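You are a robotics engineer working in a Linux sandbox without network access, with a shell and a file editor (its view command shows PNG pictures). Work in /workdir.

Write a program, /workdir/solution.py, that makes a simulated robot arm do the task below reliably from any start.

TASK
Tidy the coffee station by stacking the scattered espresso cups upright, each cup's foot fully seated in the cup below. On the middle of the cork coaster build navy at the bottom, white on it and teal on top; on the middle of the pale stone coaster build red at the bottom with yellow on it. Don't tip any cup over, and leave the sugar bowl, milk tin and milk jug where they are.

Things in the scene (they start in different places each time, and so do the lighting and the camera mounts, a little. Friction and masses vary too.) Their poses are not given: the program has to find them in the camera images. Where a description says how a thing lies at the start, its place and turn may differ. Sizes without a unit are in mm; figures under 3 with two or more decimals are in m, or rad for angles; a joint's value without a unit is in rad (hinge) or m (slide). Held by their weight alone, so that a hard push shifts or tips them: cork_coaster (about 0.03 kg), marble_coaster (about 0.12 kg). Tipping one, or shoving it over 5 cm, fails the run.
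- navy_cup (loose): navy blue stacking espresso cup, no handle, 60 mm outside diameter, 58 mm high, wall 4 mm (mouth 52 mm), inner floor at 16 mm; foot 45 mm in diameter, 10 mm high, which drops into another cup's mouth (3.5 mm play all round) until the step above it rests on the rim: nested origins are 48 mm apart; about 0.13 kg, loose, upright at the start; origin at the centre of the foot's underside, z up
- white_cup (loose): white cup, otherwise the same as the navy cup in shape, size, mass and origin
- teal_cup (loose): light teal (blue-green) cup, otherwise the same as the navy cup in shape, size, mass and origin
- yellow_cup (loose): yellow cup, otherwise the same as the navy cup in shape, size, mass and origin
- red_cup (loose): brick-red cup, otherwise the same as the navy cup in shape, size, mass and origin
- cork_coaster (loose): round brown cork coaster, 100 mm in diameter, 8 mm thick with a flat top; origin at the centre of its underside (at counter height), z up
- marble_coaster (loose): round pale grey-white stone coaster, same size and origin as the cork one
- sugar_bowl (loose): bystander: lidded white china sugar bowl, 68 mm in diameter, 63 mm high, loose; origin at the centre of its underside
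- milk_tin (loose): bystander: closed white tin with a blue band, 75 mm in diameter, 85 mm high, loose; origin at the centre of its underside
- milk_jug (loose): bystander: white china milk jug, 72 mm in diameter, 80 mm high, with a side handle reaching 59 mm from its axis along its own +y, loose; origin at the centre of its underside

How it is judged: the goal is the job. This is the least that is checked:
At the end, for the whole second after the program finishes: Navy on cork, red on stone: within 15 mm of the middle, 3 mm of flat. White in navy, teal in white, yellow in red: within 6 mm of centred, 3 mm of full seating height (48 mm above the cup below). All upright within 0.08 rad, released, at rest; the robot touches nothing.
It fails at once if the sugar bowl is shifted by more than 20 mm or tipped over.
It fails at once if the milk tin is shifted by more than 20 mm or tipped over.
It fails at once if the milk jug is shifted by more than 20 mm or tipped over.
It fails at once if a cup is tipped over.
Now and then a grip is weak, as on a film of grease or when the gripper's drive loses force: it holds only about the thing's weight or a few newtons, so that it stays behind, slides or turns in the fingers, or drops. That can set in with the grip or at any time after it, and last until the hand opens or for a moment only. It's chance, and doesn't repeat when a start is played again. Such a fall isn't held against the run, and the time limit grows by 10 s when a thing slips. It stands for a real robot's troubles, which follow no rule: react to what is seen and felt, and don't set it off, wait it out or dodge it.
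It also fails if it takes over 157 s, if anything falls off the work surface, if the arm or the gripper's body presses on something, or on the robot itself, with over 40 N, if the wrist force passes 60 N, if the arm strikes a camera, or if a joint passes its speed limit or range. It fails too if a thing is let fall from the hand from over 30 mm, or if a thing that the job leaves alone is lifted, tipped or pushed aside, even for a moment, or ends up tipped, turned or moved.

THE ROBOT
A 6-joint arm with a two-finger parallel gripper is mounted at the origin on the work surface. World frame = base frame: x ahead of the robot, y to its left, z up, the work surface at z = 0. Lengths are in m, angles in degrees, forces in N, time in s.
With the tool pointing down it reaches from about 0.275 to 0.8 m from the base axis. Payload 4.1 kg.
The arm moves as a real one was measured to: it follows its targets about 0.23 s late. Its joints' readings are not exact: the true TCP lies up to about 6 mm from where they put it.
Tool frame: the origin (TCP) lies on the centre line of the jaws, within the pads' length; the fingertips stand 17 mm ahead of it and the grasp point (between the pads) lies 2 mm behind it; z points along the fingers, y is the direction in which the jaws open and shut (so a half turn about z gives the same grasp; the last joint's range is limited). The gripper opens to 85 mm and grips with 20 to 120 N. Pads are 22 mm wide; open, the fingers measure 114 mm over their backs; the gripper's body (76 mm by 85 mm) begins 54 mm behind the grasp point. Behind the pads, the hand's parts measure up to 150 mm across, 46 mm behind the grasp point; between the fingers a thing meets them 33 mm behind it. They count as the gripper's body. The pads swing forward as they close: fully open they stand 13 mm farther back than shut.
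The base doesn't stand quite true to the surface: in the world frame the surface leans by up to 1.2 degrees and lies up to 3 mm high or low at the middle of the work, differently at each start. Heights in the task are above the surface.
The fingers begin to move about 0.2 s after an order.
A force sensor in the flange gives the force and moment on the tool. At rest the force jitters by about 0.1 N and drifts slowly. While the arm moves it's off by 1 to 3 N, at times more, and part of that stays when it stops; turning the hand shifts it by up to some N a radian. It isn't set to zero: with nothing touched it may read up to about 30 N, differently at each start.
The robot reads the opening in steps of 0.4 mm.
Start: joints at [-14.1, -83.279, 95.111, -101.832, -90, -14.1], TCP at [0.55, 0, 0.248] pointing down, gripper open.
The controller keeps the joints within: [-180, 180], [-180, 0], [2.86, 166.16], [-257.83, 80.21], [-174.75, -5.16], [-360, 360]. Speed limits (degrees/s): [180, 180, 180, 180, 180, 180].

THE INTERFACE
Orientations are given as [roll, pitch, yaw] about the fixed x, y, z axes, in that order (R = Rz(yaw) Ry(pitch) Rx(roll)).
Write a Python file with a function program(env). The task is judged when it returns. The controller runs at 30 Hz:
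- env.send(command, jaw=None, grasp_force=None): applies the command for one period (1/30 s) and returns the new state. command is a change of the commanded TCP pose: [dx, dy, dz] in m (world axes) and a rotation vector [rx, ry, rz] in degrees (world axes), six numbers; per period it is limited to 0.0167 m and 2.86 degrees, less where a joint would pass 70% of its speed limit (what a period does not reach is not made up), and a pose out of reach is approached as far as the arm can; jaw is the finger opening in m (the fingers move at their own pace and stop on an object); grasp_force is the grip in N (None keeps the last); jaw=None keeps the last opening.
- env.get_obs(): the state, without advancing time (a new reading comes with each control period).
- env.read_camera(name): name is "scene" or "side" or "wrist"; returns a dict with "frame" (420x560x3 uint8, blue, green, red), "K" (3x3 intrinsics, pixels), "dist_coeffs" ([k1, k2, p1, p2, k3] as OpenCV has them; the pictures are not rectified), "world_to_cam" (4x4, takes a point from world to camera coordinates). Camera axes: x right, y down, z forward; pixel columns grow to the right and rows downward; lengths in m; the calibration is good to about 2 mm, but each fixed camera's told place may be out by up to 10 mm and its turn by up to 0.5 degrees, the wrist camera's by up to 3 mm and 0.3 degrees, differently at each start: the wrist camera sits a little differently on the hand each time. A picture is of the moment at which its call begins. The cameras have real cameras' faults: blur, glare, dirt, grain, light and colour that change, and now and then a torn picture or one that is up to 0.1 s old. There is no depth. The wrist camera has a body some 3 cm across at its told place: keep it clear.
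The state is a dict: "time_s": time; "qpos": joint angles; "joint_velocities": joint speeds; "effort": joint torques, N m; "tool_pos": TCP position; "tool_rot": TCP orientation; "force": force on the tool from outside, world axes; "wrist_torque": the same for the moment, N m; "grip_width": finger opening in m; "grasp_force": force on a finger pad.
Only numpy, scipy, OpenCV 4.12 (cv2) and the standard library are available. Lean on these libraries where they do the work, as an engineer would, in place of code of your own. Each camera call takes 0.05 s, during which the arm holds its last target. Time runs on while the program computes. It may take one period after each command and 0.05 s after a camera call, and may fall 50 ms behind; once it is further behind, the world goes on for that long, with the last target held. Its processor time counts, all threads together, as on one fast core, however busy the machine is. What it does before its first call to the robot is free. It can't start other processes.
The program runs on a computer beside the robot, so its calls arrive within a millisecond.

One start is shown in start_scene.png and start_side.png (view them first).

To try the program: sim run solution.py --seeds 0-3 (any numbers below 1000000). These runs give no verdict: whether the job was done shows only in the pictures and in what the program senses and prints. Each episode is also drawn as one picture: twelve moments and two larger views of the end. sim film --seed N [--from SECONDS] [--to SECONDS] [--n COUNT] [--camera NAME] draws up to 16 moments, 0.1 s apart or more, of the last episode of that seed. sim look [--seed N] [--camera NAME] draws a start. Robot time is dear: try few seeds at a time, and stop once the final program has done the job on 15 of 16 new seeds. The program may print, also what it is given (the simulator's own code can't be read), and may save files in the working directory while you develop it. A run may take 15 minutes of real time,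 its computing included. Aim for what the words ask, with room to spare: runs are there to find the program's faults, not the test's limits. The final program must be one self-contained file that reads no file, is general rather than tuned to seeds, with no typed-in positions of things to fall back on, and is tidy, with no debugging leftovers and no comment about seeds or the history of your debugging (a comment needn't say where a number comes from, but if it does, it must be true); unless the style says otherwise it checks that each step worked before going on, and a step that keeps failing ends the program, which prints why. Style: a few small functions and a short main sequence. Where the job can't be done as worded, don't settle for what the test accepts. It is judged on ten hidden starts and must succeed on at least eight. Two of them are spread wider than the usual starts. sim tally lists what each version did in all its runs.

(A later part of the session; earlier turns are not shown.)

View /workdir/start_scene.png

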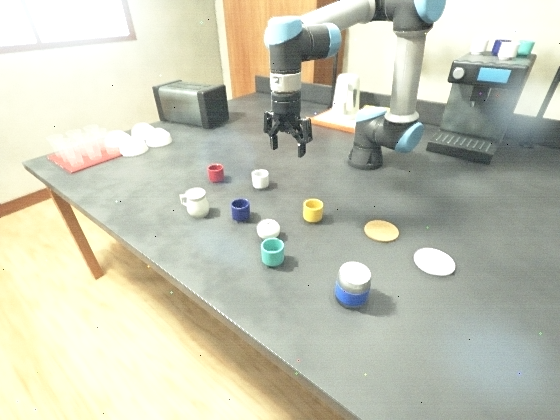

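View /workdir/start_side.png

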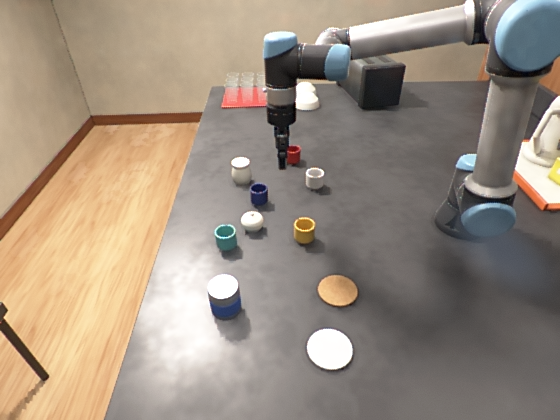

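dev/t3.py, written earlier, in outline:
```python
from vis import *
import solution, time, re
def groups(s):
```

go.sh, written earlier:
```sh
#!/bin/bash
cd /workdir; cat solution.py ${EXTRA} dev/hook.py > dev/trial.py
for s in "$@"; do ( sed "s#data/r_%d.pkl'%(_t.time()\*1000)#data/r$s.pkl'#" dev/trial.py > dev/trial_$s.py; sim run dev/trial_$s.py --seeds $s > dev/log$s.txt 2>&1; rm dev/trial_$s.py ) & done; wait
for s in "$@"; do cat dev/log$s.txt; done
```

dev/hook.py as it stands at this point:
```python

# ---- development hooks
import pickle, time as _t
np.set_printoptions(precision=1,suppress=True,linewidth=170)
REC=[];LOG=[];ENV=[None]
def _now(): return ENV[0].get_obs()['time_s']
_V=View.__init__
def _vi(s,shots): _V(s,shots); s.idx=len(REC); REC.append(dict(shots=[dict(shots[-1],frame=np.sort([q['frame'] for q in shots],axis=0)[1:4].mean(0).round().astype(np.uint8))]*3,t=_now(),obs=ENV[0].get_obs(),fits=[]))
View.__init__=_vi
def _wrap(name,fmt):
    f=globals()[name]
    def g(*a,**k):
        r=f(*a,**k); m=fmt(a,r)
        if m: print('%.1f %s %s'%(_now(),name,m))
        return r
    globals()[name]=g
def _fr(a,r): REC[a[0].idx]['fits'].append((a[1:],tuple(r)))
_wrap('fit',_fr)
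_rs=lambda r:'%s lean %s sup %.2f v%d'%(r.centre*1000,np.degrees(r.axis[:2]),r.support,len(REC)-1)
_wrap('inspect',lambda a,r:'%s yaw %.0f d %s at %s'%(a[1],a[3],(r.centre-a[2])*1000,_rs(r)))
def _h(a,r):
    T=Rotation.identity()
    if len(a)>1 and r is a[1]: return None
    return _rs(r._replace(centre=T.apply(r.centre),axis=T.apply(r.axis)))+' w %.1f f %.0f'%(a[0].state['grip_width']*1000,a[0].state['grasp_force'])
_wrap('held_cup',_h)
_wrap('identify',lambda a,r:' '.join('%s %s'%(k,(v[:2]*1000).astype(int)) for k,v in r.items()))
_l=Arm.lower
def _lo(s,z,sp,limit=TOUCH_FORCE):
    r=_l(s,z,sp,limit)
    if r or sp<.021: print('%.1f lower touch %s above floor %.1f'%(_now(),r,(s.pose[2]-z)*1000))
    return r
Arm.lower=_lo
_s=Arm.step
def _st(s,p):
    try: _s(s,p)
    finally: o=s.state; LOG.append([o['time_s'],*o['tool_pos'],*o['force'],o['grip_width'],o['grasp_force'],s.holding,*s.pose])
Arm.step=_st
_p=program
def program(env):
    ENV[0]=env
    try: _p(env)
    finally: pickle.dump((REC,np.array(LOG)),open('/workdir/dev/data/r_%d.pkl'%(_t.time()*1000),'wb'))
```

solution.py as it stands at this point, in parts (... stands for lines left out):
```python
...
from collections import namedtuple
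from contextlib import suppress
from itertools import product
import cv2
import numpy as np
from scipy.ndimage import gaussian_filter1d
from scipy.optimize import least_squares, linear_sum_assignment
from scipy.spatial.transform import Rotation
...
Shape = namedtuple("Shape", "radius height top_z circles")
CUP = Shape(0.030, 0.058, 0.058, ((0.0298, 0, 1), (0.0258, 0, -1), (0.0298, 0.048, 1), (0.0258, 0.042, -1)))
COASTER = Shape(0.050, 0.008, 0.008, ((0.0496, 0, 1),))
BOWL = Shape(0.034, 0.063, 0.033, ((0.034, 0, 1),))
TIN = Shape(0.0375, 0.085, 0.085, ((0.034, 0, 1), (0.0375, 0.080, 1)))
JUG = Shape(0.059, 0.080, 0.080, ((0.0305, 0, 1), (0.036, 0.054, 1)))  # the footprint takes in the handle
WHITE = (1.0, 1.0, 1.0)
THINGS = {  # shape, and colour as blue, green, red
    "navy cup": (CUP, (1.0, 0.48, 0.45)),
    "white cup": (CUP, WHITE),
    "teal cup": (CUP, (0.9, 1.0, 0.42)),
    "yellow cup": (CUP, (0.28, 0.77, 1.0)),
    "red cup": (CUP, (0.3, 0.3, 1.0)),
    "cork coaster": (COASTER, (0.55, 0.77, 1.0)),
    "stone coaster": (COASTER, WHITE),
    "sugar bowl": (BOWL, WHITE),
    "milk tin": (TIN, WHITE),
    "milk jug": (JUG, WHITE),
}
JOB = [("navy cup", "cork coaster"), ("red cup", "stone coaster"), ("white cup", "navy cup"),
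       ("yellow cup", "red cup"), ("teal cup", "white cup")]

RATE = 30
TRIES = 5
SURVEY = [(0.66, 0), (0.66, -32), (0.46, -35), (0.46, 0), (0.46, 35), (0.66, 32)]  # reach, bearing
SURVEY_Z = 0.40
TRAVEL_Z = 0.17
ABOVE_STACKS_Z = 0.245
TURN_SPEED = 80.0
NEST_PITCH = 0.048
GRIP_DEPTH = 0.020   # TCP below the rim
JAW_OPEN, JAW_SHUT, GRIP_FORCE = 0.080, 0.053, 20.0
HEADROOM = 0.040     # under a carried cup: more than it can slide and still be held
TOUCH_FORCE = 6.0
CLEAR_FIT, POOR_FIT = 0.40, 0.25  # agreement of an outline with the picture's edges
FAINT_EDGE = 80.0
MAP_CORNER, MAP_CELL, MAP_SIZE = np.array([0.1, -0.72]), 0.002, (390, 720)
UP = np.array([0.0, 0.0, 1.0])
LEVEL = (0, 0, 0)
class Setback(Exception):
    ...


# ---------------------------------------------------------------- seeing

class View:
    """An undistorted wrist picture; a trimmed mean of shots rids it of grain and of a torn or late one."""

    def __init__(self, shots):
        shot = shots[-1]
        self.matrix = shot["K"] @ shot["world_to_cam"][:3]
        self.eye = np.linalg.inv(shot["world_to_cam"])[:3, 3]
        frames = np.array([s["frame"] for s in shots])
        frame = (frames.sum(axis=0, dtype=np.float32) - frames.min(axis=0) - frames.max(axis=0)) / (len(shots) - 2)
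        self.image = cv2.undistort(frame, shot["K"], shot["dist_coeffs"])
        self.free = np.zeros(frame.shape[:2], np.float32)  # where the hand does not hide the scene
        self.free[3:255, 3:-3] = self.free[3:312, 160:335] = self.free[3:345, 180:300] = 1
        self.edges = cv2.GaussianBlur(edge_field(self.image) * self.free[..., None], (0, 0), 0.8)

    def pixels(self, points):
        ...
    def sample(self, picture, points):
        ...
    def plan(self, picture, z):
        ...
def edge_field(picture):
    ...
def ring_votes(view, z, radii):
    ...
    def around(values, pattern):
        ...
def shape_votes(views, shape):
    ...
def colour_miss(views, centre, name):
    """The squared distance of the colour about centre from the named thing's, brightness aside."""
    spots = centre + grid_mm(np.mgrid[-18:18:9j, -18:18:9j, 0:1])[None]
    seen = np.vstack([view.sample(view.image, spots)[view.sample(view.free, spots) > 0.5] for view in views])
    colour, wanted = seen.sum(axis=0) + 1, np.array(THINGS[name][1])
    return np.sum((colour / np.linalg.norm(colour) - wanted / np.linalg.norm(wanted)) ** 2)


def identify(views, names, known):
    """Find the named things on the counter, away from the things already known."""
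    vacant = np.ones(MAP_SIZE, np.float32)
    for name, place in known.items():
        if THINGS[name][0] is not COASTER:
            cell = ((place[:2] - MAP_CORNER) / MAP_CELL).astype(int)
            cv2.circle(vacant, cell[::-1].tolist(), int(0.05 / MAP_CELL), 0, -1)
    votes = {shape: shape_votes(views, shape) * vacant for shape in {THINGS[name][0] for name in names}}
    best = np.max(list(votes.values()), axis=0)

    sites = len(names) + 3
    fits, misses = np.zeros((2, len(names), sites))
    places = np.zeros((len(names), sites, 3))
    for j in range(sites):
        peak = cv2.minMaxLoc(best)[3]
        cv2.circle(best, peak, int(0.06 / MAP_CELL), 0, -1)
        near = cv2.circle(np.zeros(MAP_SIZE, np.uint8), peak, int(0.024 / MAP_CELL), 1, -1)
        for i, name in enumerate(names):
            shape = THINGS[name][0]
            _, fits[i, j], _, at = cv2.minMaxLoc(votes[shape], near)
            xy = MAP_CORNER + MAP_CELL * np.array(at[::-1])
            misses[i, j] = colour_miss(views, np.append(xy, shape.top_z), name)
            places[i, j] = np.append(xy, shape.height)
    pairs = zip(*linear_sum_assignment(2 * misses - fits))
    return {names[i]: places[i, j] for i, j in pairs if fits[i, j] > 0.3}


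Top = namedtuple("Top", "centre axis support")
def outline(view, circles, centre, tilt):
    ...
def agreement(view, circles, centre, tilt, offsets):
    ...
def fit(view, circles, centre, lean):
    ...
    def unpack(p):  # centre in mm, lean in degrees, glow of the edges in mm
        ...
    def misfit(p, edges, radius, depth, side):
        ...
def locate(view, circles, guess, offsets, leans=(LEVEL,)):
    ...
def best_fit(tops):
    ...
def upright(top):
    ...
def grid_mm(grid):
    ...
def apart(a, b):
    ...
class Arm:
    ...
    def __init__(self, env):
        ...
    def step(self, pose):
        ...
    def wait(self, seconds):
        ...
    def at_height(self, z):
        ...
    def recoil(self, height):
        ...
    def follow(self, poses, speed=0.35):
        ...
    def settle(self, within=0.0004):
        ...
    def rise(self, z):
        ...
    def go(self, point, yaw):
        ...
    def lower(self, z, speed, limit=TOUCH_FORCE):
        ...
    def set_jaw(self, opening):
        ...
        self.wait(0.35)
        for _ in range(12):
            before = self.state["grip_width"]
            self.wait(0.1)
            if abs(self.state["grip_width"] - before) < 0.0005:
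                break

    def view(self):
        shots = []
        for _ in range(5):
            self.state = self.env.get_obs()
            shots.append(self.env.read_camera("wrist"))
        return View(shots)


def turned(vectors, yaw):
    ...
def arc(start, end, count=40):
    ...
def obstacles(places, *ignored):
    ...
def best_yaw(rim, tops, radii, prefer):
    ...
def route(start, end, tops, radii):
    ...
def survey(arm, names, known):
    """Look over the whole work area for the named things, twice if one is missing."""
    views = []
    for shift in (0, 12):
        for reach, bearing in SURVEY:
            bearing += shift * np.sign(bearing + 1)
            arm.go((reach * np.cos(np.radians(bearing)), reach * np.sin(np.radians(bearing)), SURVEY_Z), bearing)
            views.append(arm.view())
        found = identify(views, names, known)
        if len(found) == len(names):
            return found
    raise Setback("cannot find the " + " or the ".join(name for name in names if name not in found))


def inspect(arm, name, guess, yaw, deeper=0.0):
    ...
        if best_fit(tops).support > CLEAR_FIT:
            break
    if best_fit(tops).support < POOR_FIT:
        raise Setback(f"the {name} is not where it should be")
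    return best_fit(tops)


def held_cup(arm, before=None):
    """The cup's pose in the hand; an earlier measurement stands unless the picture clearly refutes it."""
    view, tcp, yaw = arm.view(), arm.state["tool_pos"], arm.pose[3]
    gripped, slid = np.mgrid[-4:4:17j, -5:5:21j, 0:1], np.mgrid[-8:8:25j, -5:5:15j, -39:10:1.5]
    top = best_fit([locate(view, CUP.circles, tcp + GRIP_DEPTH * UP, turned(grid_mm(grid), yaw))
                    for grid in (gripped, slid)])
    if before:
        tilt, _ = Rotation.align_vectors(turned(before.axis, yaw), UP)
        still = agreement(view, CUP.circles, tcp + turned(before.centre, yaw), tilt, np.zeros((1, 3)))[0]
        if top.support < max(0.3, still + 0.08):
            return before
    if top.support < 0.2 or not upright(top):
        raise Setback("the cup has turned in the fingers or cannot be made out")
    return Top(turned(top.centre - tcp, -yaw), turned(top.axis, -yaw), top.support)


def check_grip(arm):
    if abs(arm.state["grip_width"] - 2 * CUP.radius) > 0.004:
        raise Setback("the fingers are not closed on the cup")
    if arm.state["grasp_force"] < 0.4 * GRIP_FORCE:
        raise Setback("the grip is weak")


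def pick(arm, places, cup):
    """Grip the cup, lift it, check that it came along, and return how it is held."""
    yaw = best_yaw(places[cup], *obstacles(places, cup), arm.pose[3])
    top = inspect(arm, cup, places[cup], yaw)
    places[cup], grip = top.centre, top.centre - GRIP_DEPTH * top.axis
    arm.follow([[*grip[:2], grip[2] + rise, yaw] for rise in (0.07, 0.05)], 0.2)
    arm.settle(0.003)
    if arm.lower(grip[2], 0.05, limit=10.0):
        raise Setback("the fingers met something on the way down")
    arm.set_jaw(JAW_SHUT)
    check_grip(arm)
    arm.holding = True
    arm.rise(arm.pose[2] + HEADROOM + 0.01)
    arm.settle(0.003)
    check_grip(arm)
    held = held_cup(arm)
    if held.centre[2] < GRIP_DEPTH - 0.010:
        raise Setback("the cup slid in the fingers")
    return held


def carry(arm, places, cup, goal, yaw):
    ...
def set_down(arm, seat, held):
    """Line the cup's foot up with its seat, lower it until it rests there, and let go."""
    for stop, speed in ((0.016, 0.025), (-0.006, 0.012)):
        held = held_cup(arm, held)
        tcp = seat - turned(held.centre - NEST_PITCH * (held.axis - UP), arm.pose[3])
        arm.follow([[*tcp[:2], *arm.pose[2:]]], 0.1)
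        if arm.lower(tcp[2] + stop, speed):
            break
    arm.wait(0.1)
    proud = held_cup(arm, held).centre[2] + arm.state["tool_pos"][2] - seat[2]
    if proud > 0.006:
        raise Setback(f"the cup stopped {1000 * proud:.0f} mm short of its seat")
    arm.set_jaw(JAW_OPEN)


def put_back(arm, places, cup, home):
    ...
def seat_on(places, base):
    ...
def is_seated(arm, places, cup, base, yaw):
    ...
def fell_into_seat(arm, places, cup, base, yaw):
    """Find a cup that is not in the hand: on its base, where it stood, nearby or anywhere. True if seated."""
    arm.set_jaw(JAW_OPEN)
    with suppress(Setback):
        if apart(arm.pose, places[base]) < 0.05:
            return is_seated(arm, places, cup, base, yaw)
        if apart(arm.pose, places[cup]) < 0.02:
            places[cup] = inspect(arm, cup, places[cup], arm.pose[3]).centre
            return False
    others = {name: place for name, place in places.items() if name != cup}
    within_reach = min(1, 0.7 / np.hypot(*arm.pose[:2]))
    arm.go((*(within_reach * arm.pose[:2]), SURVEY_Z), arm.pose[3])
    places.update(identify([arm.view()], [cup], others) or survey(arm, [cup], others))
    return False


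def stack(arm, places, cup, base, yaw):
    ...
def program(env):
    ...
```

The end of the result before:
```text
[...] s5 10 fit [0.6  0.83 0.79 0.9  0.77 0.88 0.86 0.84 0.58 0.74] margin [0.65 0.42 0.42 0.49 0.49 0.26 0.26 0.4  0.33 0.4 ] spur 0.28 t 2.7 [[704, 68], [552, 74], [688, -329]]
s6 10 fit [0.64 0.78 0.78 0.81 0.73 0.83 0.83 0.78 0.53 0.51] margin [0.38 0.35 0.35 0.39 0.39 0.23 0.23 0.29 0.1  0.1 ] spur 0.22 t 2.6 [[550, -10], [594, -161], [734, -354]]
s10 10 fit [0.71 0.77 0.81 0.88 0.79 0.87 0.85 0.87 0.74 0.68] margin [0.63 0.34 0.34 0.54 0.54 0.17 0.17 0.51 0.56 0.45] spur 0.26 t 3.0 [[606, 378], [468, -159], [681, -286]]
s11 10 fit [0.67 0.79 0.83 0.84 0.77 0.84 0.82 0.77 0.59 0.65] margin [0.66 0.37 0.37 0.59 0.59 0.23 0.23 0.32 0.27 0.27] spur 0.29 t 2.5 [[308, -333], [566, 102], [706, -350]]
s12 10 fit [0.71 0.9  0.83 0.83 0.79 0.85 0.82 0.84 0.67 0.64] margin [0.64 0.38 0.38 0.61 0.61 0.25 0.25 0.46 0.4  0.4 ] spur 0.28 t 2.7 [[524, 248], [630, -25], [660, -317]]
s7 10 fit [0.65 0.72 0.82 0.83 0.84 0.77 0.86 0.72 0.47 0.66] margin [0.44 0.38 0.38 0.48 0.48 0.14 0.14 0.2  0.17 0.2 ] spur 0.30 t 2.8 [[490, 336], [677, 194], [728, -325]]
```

```bash
cd /workdir; cat > dev/ed.py <<'E'
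s=open('solution.py').read()
s=s.replace("def __init__(self, shots):","def __init__(self, shots, on_wrist=True):")
s=s.replace("np.zeros(frame.shape[:2], np.float32)  # where the hand","np.full(frame.shape[:2], not on_wrist, np.float32)  # where the hand")
s=s.replace("def view(self):","def view(self, camera=\"wrist\"):").replace('read_camera("wrist"))\n        return View(shots)','read_camera(camera))\n        return View(shots, camera == "wrist")')
s=s.replace('''def identify(views, names, known):
    """Find the named things on the counter, away from the things already known."""''','''def identify(views, names, known, far_views=()):
    """Find the named things on the counter, away from the known ones; far views count for colour only."""''')
s=s.replace("colour_miss(views, np.append","colour_miss([*views, *far_views], np.append")
s=s.replace("found = identify(views, names, known)",'found = identify(views, names, known, [arm.view("scene"), arm.view("side")])')
s=s.replace("[(0.66, 0), (0.66, -32), (0.46, -35), (0.46, 0), (0.46, 35), (0.66, 32)]","[(0.66, 0), (0.66, 32), (0.46, 35), (0.46, 0), (0.46, -35), (0.66, -32)]")
s=s.replace("if apart(arm.pose, places[base]) < 0.05:","if THINGS[base][0] is CUP and apart(arm.pose, places[base]) < 0.05:")
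s=s.replace("if apart(arm.pose, places[cup]) < 0.02:","if apart(arm.pose, places[cup]) < 0.02 and places[cup][2] < seat_on(places, base)[2] + 0.03:" if 0 else "if apart(arm.pose, places[cup]) < 0.02:")
open('solution.py','w').write(s)
h=open('dev/hook.py').read()
h=h.replace("def _vi(s,shots): _V(s,shots);","def _vi(s,shots,*a): _V(s,shots,*a);")
h=h.replace("_l=Arm.lower","""_LS=linear_sum_assignment
def linear_sum_assignment(c):
    i,j=_LS(c); m=[]
    for a in i:
        d=c.copy(); d[a,j[a]]=9; m.append(d[_LS(d)].sum()-c[i,j].sum())
    print('margins',(100*np.array(m)).astype(int),'scores',(-100*c[i,j]).astype(int)); return i,j
_l=Arm.lower""")
open('dev/hook.py','w').write(h)
E
python3 dev/ed.py; dev/go.sh 26 24 28 29 | grep -v "lower touch True above floor [4-8]"
```

```text
seed 26: ran (80.06 s, 3.67 s of it while the program computed)
  peaks (forces smoothed over 0.04 s; joint_speed as a share of its limit): {'wrist_N': 27.97, 'joint_speed': 0.4}
  printed:
    margins [20 22 20 29 29 15 15 45 40 40] scores [42 76 64 81 57 80 74 82 65 78]
    15.0 identify navy cup [508 -23] white cup [390 184] teal cup [ 486 -207] yellow cup [674 234] red cup [ 584 -215] cork coaster [ 459 -381] stone coaster [480 512] sugar bowl [654 -14] milk tin [716 348] milk jug [ 674 -337]
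    17.0 inspect cork coaster yaw -30 d [-0.1  0.8  3.7] at [ 459.9 -381.2   11.7] lean [0.3 0.9] sup 0.88 v8
    19.6 inspect navy cup yaw -28 d [-0.4  1.4 -1.4] at [507.6 -22.6  56.6] lean [0.1 0.8] sup 0.43 v9
    navy cup, try 1: the cup has turned in the fingers or cannot be made out
    30.8 inspect cork coaster yaw -30 d [-0.  -0.2 -0.2] at [ 459.9 -381.3   11.5] lean [0.4 0.5] sup 0.88 v11
    33.3 inspect navy cup yaw -28 d [0.5 0.8 0.3] at [508.1 -21.7  56.9] lean [0.  0.7] sup 0.43 v12
    navy cup, try 2: the cup has turned in the fingers or cannot be made out
    44.5 inspect cork coaster yaw -30 d [0.  0.  0.5] at [ 459.9 -381.3   12. ] lean [-0.   0.9] sup 0.88 v14
    47.1 inspect navy cup yaw -27 d [ 0.4  0.9 -0. ] at [508.5 -20.8  56.8] lean [0.2 0.6] sup 0.44 v15
    navy cup, try 3: the cup has turned in the fingers or cannot be made out
    58.2 inspect cork coaster yaw -30 d [-0.   0.  -0.1] at [ 459.9 -381.3   11.9] lean [0.1 0.9] sup 0.88 v17
    60.8 inspect navy cup yaw -27 d [ 0.5  0.8 -0.1] at [509.  -20.   56.7] lean [0.  0.6] sup 0.44 v18
    navy cup, try 4: the cup has turned in the fingers or cannot be made out
    72.1 inspect cork coaster yaw -30 d [-0.   0.  -0.1] at [ 459.9 -381.3   11.8] lean [0.1 0.8] sup 0.88 v20
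    74.7 inspect navy cup yaw -27 d [0.5 0.8 0.5] at [509.5 -19.1  57.3] lean [0.  0.6] sup 0.44 v21
    navy cup, try 5: the cup has turned in the fingers or cannot be made out
    Stopped: the navy cup could not be put on the cork coaster.
seed 26 drawn, picture: /workdir/pics/film_31_26.png
1 run
seed 24: stopped at 33.73 s: the program stopped with an error, or used up its computing time (33.73 s, 2.75 s of it while the program computed)
  peaks (forces smoothed over 0.04 s; joint_speed as a share of its limit): {'wrist_N': 10.15, 'joint_speed': 0.4}
  printed:
    Traceback (most recent call last):
      File "/workdir/dev/trial_24.py", line 626, in program
        try: _p(env)
             ~~^^^^^
      File "/workdir/dev/trial_24.py", line 576, in program
        stack(arm, places, cup, base, yaws[base])
        ~~~~~^^^^^^^^^^^^^^^^^^^^^^^^^^^^^^^^^^^^
      File "/workdir/dev/trial_24.py", line 560, in stack
        if is_seated(arm, places, cup, base, yaw):
           ~~~~~~~~~^^^^^^^^^^^^^^^^^^^^^^^^^^^^^
      File "/workdir/dev/trial_24.py", line 518, in is_seated
        top = inspect(arm, cup, seat, yaw, deeper=NEST_PITCH)
      File "/workdir/dev/trial_24.py", line 592, in g
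        r=f(*a,**k); m=fmt(a,r)
      File "/workdir/dev/trial_24.py", line 424, in inspect
        tops.append(locate(view, circles, guess, wide))
                    ~~~~~~^^^^^^^^^^^^^^^^^^^^^^^^^^^^
      File "/workdir/dev/trial_24.py", line 227, in locate
        scores = np.array([agreement(view, circles, guess, Rotation.from_rotvec(lean, degrees=True), offsets)
                           ~~~~~~~~~^^^^^^^^^^^^^^^^^^^^^^^^^^^^^^^^^^^^^^^^^^^^^^^^^^^^^^^^^^^^^^^^^^^^^^^^^
      File "/workdir/dev/trial_24.py", line 191, in agreement
        return cv2.remap(view.edges, u / w, v / w, cv2.INTER_NEAREST).reshape(len(offsets), -1) @ wanted / len(twice)
               ~~~~~~~~~^^^^^^^^^^^^^^^^^^^^^^^^^^^^^^^^^^^^^^^^^^^^^
    cv2.error: OpenCV(4.12.0) /io/opencv/modules/imgproc/src/imgwarp.cpp:1713: error: (-215:Assertion failed) dst.cols < SHRT_MAX && dst.rows < SHRT_MAX && src.cols < SHRT_MAX && src.rows < SHRT_MAX in function 'remap'
    
    margins [49 24 26 43 47  8  8 14 36 14] scores [72 54 81 62 78 71 70 62 68 57]
    14.9 identify navy cup [474 160] white cup [ 486 -175] teal cup [ 582 -325] yellow cup [488 445] red cup [526   2] cork coaster [ 612 -185] stone coaster [592 158] sugar bowl [650  20] milk tin [706 296] milk jug [ 718 -307]
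    16.9 inspect cork coaster yaw -32 d [-0.7 -2.5  1.6] at [ 611.3 -188.5    9.6] lean [-1.2 -0.8] sup 0.89 v8
    19.5 inspect navy cup yaw -31 d [ 0.4 -3.4  1.7] at [474.4 156.6  59.7] lean [-1.5 -0.7] sup 0.69 v9
    23.3 held_cup [-0.3  1.8 22.2] lean [-0.2 -1.4] sup 0.51 v10 w 59.6 f 22
seed 24 drawn, picture: /workdir/pics/film_32_24.png
1 run
seed 28: stopped at 32.81 s: the program stopped with an error, or used up its computing time (32.81 s, 2.76 s of it while the program computed)
  peaks (forces smoothed over 0.04 s; joint_speed as a share of its limit): {'wrist_N': 9.36, 'joint_speed': 0.4}
  printed:
    Traceback (most recent call last):
      File "/workdir/dev/trial_28.py", line 626, in program
        try: _p(env)
             ~~^^^^^
      File "/workdir/dev/trial_28.py", line 576, in program
        stack(arm, places, cup, base, yaws[base])
        ~~~~~^^^^^^^^^^^^^^^^^^^^^^^^^^^^^^^^^^^^
      File "/workdir/dev/trial_28.py", line 560, in stack
        if is_seated(arm, places, cup, base, yaw):
           ~~~~~~~~~^^^^^^^^^^^^^^^^^^^^^^^^^^^^^
      File "/workdir/dev/trial_28.py", line 518, in is_seated
        top = inspect(arm, cup, seat, yaw, deeper=NEST_PITCH)
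      File "/workdir/dev/trial_28.py", line 592, in g
        r=f(*a,**k); m=fmt(a,r)
      File "/workdir/dev/trial_28.py", line 424, in inspect
        tops.append(locate(view, circles, guess, wide))
                    ~~~~~~^^^^^^^^^^^^^^^^^^^^^^^^^^^^
      File "/workdir/dev/trial_28.py", line 227, in locate
        scores = np.array([agreement(view, circles, guess, Rotation.from_rotvec(lean, degrees=True), offsets)
                           ~~~~~~~~~^^^^^^^^^^^^^^^^^^^^^^^^^^^^^^^^^^^^^^^^^^^^^^^^^^^^^^^^^^^^^^^^^^^^^^^^^
      File "/workdir/dev/trial_28.py", line 191, in agreement
        return cv2.remap(view.edges, u / w, v / w, cv2.INTER_NEAREST).reshape(len(offsets), -1) @ wanted / len(twice)
               ~~~~~~~~~^^^^^^^^^^^^^^^^^^^^^^^^^^^^^^^^^^^^^^^^^^^^^
    cv2.error: OpenCV(4.12.0) /io/opencv/modules/imgproc/src/imgwarp.cpp:1713: error: (-215:Assertion failed) dst.cols < SHRT_MAX && dst.rows < SHRT_MAX && src.cols < SHRT_MAX && src.rows < SHRT_MAX in function 'remap'
    
    margins [26 21 21 25 25 18 18 16 28 16] scores [51 76 75 67 60 72 86 74 61 47]
    14.8 identify navy cup [504 300] white cup [ 588 -217] teal cup [ 480 -323] yellow cup [666 184] red cup [520 150] cork coaster [514 470] stone coaster [ 378 -255] sugar bowl [677 -23] milk tin [672 316] milk jug [ 672 -303]
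    19.6 inspect cork coaster yaw -33 d [ 1.6 -3.1  4.7] at [515.6 466.9  12.7] lean [-0.2 -1.5] sup 0.80 v8
    21.3 inspect navy cup yaw -34 d [-0.7 -1.7  1.4] at [503.3 298.3  59.4] lean [-1.2 -0.8] sup 0.51 v9
    25.1 held_cup [-0.4  1.  23.6] lean [-0.3 -0.4] sup 0.35 v10 w 60.4 f 22
seed 28 drawn, picture: /workdir/pics/film_29_28.png
1 run
seed 29: stopped at 33.96 s: the program stopped with an error, or used up its computing time (33.96 s, 2.71 s of it while the program computed)
  peaks (forces smoothed over 0.04 s; joint_speed as a share of its limit): {'wrist_N': 22.39, 'joint_speed': 0.4}
  printed:
    Traceback (most recent call last):
      File "/workdir/dev/trial_29.py", line 626, in program
        try: _p(env)
             ~~^^^^^
      File "/workdir/dev/trial_29.py", line 576, in program
        stack(arm, places, cup, base, yaws[base])
        ~~~~~^^^^^^^^^^^^^^^^^^^^^^^^^^^^^^^^^^^^
      File "/workdir/dev/trial_29.py", line 560, in stack
        if is_seated(arm, places, cup, base, yaw):
           ~~~~~~~~~^^^^^^^^^^^^^^^^^^^^^^^^^^^^^
      File "/workdir/dev/trial_29.py", line 518, in is_seated
        top = inspect(arm, cup, seat, yaw, deeper=NEST_PITCH)
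      File "/workdir/dev/trial_29.py", line 592, in g
        r=f(*a,**k); m=fmt(a,r)
      File "/workdir/dev/trial_29.py", line 424, in inspect
        tops.append(locate(view, circles, guess, wide))
                    ~~~~~~^^^^^^^^^^^^^^^^^^^^^^^^^^^^
      File "/workdir/dev/trial_29.py", line 227, in locate
        scores = np.array([agreement(view, circles, guess, Rotation.from_rotvec(lean, degrees=True), offsets)
                           ~~~~~~~~~^^^^^^^^^^^^^^^^^^^^^^^^^^^^^^^^^^^^^^^^^^^^^^^^^^^^^^^^^^^^^^^^^^^^^^^^^
      File "/workdir/dev/trial_29.py", line 191, in agreement
        return cv2.remap(view.edges, u / w, v / w, cv2.INTER_NEAREST).reshape(len(offsets), -1) @ wanted / len(twice)
               ~~~~~~~~~^^^^^^^^^^^^^^^^^^^^^^^^^^^^^^^^^^^^^^^^^^^^^
    cv2.error: OpenCV(4.12.0) /io/opencv/modules/imgproc/src/imgwarp.cpp:1713: error: (-215:Assertion failed) dst.cols < SHRT_MAX && dst.rows < SHRT_MAX && src.cols < SHRT_MAX && src.rows < SHRT_MAX in function 'remap'
    
    margins [31 22 22 33 33 16 16 23 49 23] scores [62 74 74 80 70 81 82 72 70 66]
    14.8 identify navy cup [584 115] white cup [ 348 -255] teal cup [602 390] yellow cup [ 594 -161] red cup [ 556 -410] cork coaster [360 322] stone coaster [502 -47] sugar bowl [652 -25] milk tin [734 302] milk jug [ 656 -303]
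    19.1 inspect cork coaster yaw -33 d [-0.9  3.1 -2.3] at [359.1 325.1   5.7] lean [-0.3  1.1] sup 0.93 v8
    21.3 inspect navy cup yaw -34 d [-0.2  0.7  1.7] at [583.8 116.7  59.7] lean [-0.6  1.8] sup 0.57 v9
    25.1 held_cup [-0.6 -0.1 21.5] lean [-0.6  0.3] sup 0.42 v10 w 59.6 f 22
seed 29 drawn, picture: /workdir/pics/film_30_29.png
1 run
```

```bash
cd /workdir/dev; python3 - <<'E'
from t3 import *
ims=[]
for s,idx in ((26,(9,10,13)),(28,(10,)),(26,(6,7))):
  REC,L=pickle.load(open(f'data/r{s}.pkl','rb'))
  for i in idx:
    r=REC[i];print(i,r['t'],[((c-r['obs']['tool_pos'])*1000,np.degrees(ax[:2]),round(float(s),2)) for a,(c,ax,s) in r['fits']])
    ims.append(draw(View(r['shots']),[(CUP.circles,r['fits'][0][1])] if i in(10,) else [],(120,110,420,410),2))
sheet(ims)
E
```

View /workdir/dev/m.png

```text
9 19.4083 [(array([  -0.4,    1.5, -113.4]), array([0.1, 0.8]), 0.43), (array([  -0.2,    1.4, -112.9]), array([-0. ,  0.8]), 0.43)]
10 23.4333 [(array([ 2.1, -1.8, 27.3]), array([ 0.6, -1.3]), 0.17), (array([ 1. , -0.1, 22.3]), array([ 0.3, -0. ]), 0.17)]
13 37.1917 [(array([ 1.4, -0.5, 24.3]), array([ 0.3, -0.3]), 0.17), (array([ 1.9, -1.7, 26.9]), array([ 0.5, -1.4]), 0.17)]
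10 25.1417 [(array([ 0.3,  1. , 23.4]), array([-0.5, -0.2]), 0.35), (array([ 0.2,  1.1, 23.3]), array([-0.5, -0.2]), 0.35)]
6 11.95 []
7 12.2 []
```

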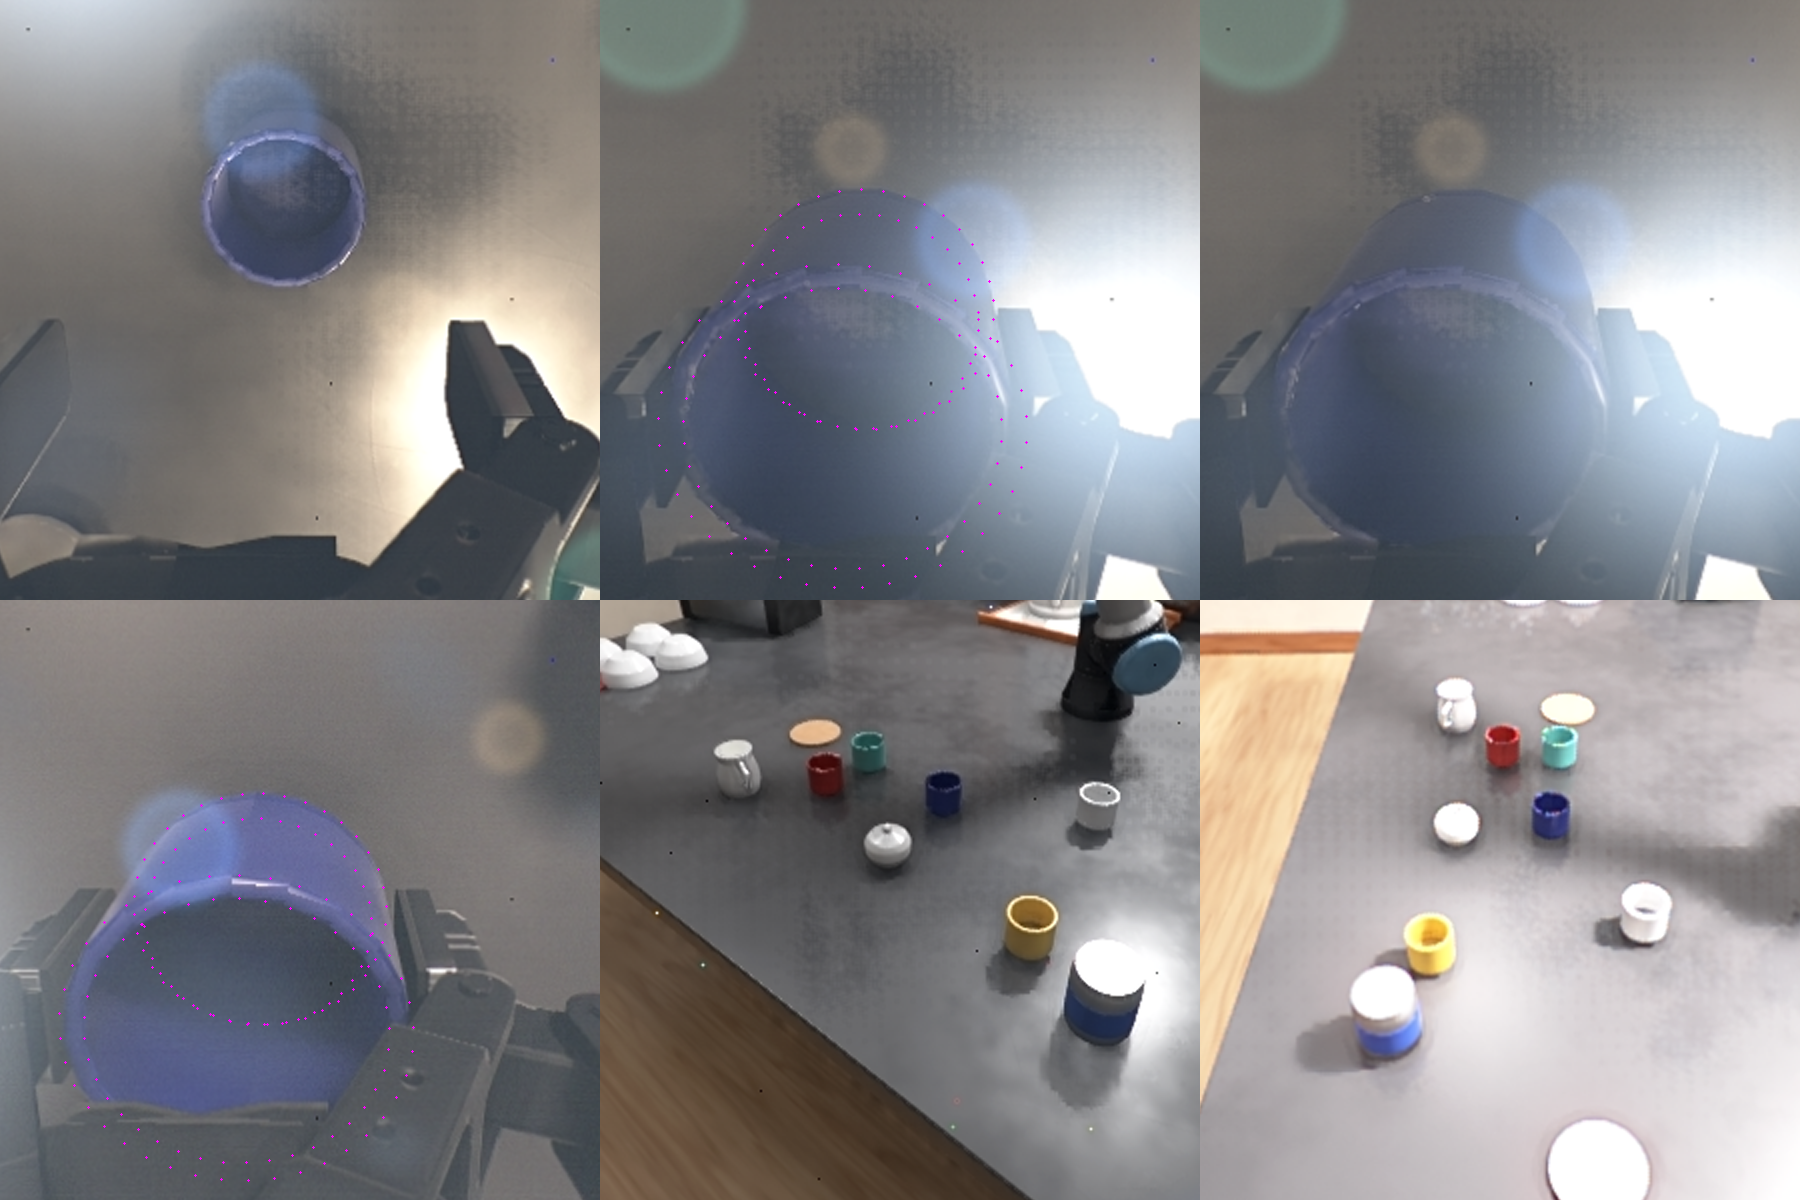

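```bash
cd /workdir; cat > dev/ed.py <<'E'
s=open('solution.py').read()
a=s.index('def held_cup('); b=s.index('def check_grip(')
s=s[:a]+'''def held_cup(arm, belief):
    """The cup's pose in the hand; the belief stands unless the picture clearly shows a better one."""
    view, tcp, yaw = arm.view(), arm.state["tool_pos"], arm.pose[3]
    gripped, slid = np.mgrid[-4:4:17j, -5:5:21j, 0:1], np.mgrid[-8:8:25j, -5:5:15j, -39:10:1.5]
    top = best_fit([locate(view, CUP.circles, tcp + GRIP_DEPTH * UP, turned(grid_mm(grid), yaw))
                    for grid in (gripped, slid)])
    tilt, _ = Rotation.align_vectors(turned(belief.axis, yaw), UP)
    unmoved = agreement(view, CUP.circles, tcp + turned(belief.centre, yaw), tilt, np.zeros((1, 3)))[0]
    if top.support < max(0.33, min(unmoved, belief.support) + 0.08):
        return belief
    if not upright(top):
        raise Setback("the cup has turned in the fingers")
    return Top(turned(top.centre - tcp, -yaw), turned(top.axis, -yaw), top.support)


'''+s[b:]
s=s.replace("    held = held_cup(arm)\n","    held = held_cup(arm, Top(GRIP_DEPTH * UP, UP, 0.0))\n")
s=s.replace('''    check_grip(arm)
    arm.holding = True
''','''    check_grip(arm)
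    arm.holding = True
''').replace("if proud > 0.006:","if proud > 0.007:")
s=s.replace('''    scores = np.array([agreement(view, circles, guess, Rotation.from_rotvec(lean, degrees=True), offsets)
                       for lean in leans])
''','''    batches = np.array_split(offsets, len(offsets) // 4000 + 1)
    scores = np.array([np.concatenate([agreement(view, circles, guess, tilt, batch) for batch in batches])
                       for tilt in Rotation.from_rotvec(leans, degrees=True)])
''')
open('solution.py','w').write(s)
E
python3 dev/ed.py; cd dev; cat > t9.py <<'E'
from t3 import *
class A:
    def __init__(s,r): s.r=r;s.state=r['obs'];s.pose=np.append(r['obs']['tool_pos'],r['obs']['tool_rot'][2])
    def view(s): return View([s.r['shots'][0]]*3)
    def go(s,*a): pass
for sd in sys.argv[1:]:
  REC,L=pickle.load(open(f'data/r{sd}.pkl','rb'))
  for g in groups(sd):
    b=Top(UP*.02,UP,0);o=[]
    for i,r in g[:4]:
        try: b=held_cup(A(r),b); o.append('%s %.2f'%(b.centre*1000,b.support))
        except Setback as e: o.append('TURN')
    print(sd,g[0][0],' | '.join(o))
  o=[]
  for i,r in enumerate(REC):
    if r['fits'] and r['obs']['grip_width']>.07 and len(r['fits'][0][0][0])>1:
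        c=r['fits'][0][1][0];t=time.process_time()
        f=inspect(A(r),'red cup',c,0,deeper=.048); t=time.process_time()-t
        g=inspect(A(r),'red cup',c+UP*.048,0,deeper=.048)
        o.append('%.2f:%.0f,%.0f(%.1fs)'%(f.support,1000*np.linalg.norm(f.centre-c),1000*np.linalg.norm(g.centre-c),t))
  print(sd,*o)
E
(python3 t9.py 0 26 28 >a.txt & python3 t9.py 6 21 > b.txt & python3 t9.py 23 24 >c.txt & python3 t9.py 20 2 > d.txt; wait) 2>&1; cat a.txt b.txt c.txt d.txt
```

```text
0 8 [ 1.  -0.9 21.1] 0.57 | [ 1.  -0.9 21.1] 0.57 | [ 1.  -0.9 21.1] 0.57 | [ 1.  -0.9 21.1] 0.57
0 15 [-0.5 -1.2 18.9] 0.67 | [-0.5 -1.2 18.9] 0.67 | [-0.5 -1.2 18.9] 0.67 | [-0.5 -1.2 18.9] 0.67
0 21 [-0.1 -1.2 20. ] 0.60 | [-0.1 -1.2 20. ] 0.60 | [-0.1 -1.2 20. ] 0.60 | [-0.1 -1.2 20. ] 0.60
0 30 [-0.3 -1.1 18.9] 0.74 | [-0.3 -1.1 18.9] 0.74 | [-0.3 -1.1 18.9] 0.74 | [-0.3 -1.1 18.9] 0.74
0 36 [-0.3 -1.3 19.3] 0.63 | [-0.3 -0.6 19.6] 0.62 | [-0.3 -0.6 19.6] 0.62 | [-0.3 -0.6 19.6] 0.62
0 0.68:0,0(0.7s) 0.72:0,0(0.7s) 0.63:0,0(0.7s) 0.64:0,0(0.8s) 0.55:0,0(0.7s) 0.37:0,0(2.5s) 0.72:0,0(0.7s) 0.61:0,0(0.8s) 0.74:0,0(0.8s) 0.60:0,0(0.7s)
26 10 [ 0.  0. 20.] 0.00
26 13 [ 0.  0. 20.] 0.00
26 16 [ 0.  0. 20.] 0.00
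26 19 [ 0.  0. 20.] 0.00
26 22 [ 0.  0. 20.] 0.00
26 0.42:0,0(0.9s) 0.45:7,7(1.1s) 0.43:1,1(1.2s) 0.44:1,1(1.2s) 0.44:0,0(1.1s)
28 10 [-0.4  1.  23.4] 0.35 | [-0.4  1.  23.4] 0.35 | [-0.4  1.  23.4] 0.35 | [-0.4  1.  23.4] 0.35
28 0.51:0,0(0.7s)
6 8 [ 0.6 -0.9 21.3] 0.50 | [ 0.6 -0.9 21.3] 0.50 | [ 0.6 -0.9 21.3] 0.50 | [ 0.6 -0.9 21.3] 0.50
6 15 [ 1.4 -1.1 19.3] 0.50 | [ 1.4 -1.1 19.3] 0.50 | [ 1.4 -1.1 19.3] 0.50 | [ 1.  -1.  20.5] 0.46
6 24 [ 0.4 -1.2 18.3] 0.65 | [ 0.4 -1.2 18.3] 0.65 | [ 0.4 -1.2 18.3] 0.65 | [ 0.4 -1.1 24.3] 0.66
6 30 [ 1.1 -1.  19. ] 0.70 | [ 1.1 -1.  19. ] 0.70 | [ 1.1 -1.  19. ] 0.70 | [ 1.1 -1.  19. ] 0.70
6 36 [ 0.  -0.9 19.2] 0.63 | [ 0.  -0.9 19.2] 0.63 | [ 0.  -0.9 19.2] 0.63 | [ 0.  -0.9 19.2] 0.63
6 0.55:0,0(0.7s) 0.58:0,0(0.6s) 0.68:0,0(0.7s) 0.67:0,0(0.7s) 0.73:0,0(0.7s) 0.55:0,0(0.7s) 0.73:0,0(0.7s) 0.67:0,0(0.8s) 0.81:0,0(0.8s) 0.68:0,0(0.9s) 0.82:0,0(0.8s) 0.66:0,0(0.9s)
21 8 [ 1.3  0.1 20.9] 0.52 | [ 1.3  0.1 20.9] 0.52 | [ 1.3  0.1 20.9] 0.52 | [ 1.3  0.1 20.9] 0.52
21 15 [ 0.3  0.  20.5] 0.71 | [ 0.3  0.  20.5] 0.71 | [ 0.3  0.  20.5] 0.71 | [ 0.3  0.  20.5] 0.71
21 21 [-0.3  0.2 20.5] 0.68 | [-0.3  0.2 20.5] 0.68
21 25 [-0.3  0.2 20.4] 0.71 | [-0.3  0.2 20.4] 0.71 | [-0.3  0.2 20.4] 0.71 | [-0.3  0.2 20.4] 0.71
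21 31 [ 0.8 -0.1 19.3] 0.72 | [ 0.4 -0.2 -0.6] 0.70 | [ 0.4 -0.2 -0.6] 0.70 | [ 0.4 -0.2 -0.6] 0.70
21 37 [ 1.2  0.1 20. ] 0.62 | [ 1.2  0.1 20. ] 0.62 | [ 1.2  0.1 20. ] 0.62 | [ 1.2  0.1 20. ] 0.62
21 0.62:0,0(0.8s) 0.66:0,0(0.9s) 0.74:0,0(0.8s) 0.76:0,0(0.8s) 0.81:0,0(0.8s) 0.66:0,0(0.7s) 0.82:0,0(0.7s) 0.75:0,0(0.8s) 0.78:0,0(0.7s) 0.75:0,0(0.8s) 0.79:0,0(0.8s) 0.76:0,0(0.8s)
23 8 [-0.6 -0.1 20.2] 0.55 | [-0.6 -0.1 20.2] 0.55 | [-0.6 -0.1 20.2] 0.55 | [-0.6 -0.1 20.2] 0.55
23 15 [ 0.3 -0.1 18.6] 0.55 | [ 0.3 -0.1 18.6] 0.55 | [ 0.3 -0.1 18.6] 0.55 | [ 0.3 -0.1 18.6] 0.55
23 23 [ 1.2 -0.  21.2] 0.45 | [ 1.3 -0.6 21.6] 0.58 | [ 1.3 -0.6 21.6] 0.58 | [ 1.3 -0.6 21.6] 0.58
23 31 [ 0.7 -0.1 19.8] 0.61 | [ 0.7 -0.1 19.8] 0.61 | [ 0.7 -0.1 19.8] 0.61 | [ 0.7 -0.1 19.8] 0.61
23 37 [ 0.1 -0.3 19.6] 0.70 | [ 0.1 -0.3 19.6] 0.70 | [ 0.1 -0.3 19.6] 0.70 | [ 0.1 -0.3 19.6] 0.70
23 0.70:0,0(0.6s) 0.71:0,0(0.7s) 0.72:0,0(0.6s) 0.65:0,0(0.6s) 0.44:0,0(0.9s) 0.46:1,1(0.9s) 0.47:0,0(0.9s) 0.40:0,0(0.9s) 0.39:0,0(2.5s) 0.47:0,0(1.2s) 0.70:0,0(1.0s) 0.59:0,0(0.7s) 0.71:0,0(0.8s) 0.60:0,0(0.7s)
24 10 [-0.2  1.8 22.1] 0.51 | [-0.2  1.8 22.1] 0.51 | [-0.2  1.8 22.1] 0.51 | [-0.2  1.8 22.1] 0.51
24 0.69:0,0(0.7s)
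20 8 [ 0.8 -0.1 19.7] 0.66 | [ 0.8 -0.1 19.7] 0.66 | [ 0.8 -0.1 19.7] 0.66 | [ 0.8 -0.1 19.7] 0.66
20 15 [ 0.6 -0.2 20.9] 0.60 | [ 0.6 -0.2 20.9] 0.60 | [ 0.6 -0.2 20.9] 0.60 | [ 0.6 -0.2 20.9] 0.60
20 21 [ 0.9  0.  20.6] 0.63 | [ 0.9  0.  20.6] 0.63
20 25 [ 1.   0.2 19.2] 0.71 | [ 1.   0.2 19.2] 0.71 | [ 1.   0.2 19.2] 0.71 | [ 1.   0.2 19.2] 0.71
20 31 [ 0.9  0.2 18.7] 0.71 | [ 0.9  0.2 18.7] 0.71 | [ 0.9  0.2 18.7] 0.71 | [ 0.9  0.2 18.7] 0.71
20 37 [ 1.2  0.2 19.6] 0.69 | [ 1.2  0.2 19.6] 0.69 | [ 1.2  0.2 19.6] 0.69 | [ 1.2  0.2 19.6] 0.69
20 0.62:0,0(0.8s) 0.65:0,0(0.8s) 0.74:0,0(0.8s) 0.74:0,0(0.7s) 0.86:0,0(0.7s) 0.85:0,0(0.7s) 0.86:0,0(0.6s) 0.74:0,0(0.7s) 0.86:0,0(0.7s) 0.76:0,0(0.9s) 0.77:0,0(0.7s) 0.80:0,0(0.6s)
2 13 [-0.2 -0.5 20.4] 0.51 | [-0.2 -0.5 20.4] 0.51 | [-0.2 -0.5 20.4] 0.51 | [-0.2 -0.5 20.4] 0.51
2 20 [ 0.4 -0.3 19.9] 0.62 | [ 0.4 -0.3 19.9] 0.62 | [ 0.4 -0.3 19.9] 0.62 | [ 0.4 -0.3 19.9] 0.62
2 26 [-0.7 -0.3 20.3] 0.55 | [-0.4 -0.2 21.4] 0.69 | [-0.4 -0.2 21.4] 0.69 | [-0.4 -0.2 21.4] 0.69
2 32 [-0.4 -0.5 19.3] 0.73 | [-0.4 -0.5 19.3] 0.73 | [-0.4 -0.5 19.3] 0.73 | [-0.4 -0.5 19.3] 0.73
2 38 [-0.4 -0.4 19.6] 0.64 | [-0.4 -0.4 19.6] 0.64 | [-0.4 -0.4 19.6] 0.64 | [-0.4 -0.4 19.6] 0.64
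2 0.52:0,0(0.6s) 0.57:0,0(0.8s) 0.53:0,0(0.9s) 0.59:0,0(0.9s) 0.61:0,0(0.9s) 0.75:0,0(0.8s) 0.60:0,0(0.9s) 0.52:0,0(0.8s) 0.73:0,0(0.9s) 0.81:0,0(0.9s) 0.62:0,0(0.9s) 0.77:0,0(0.9s) 0.79:0,0(0.9s)
```

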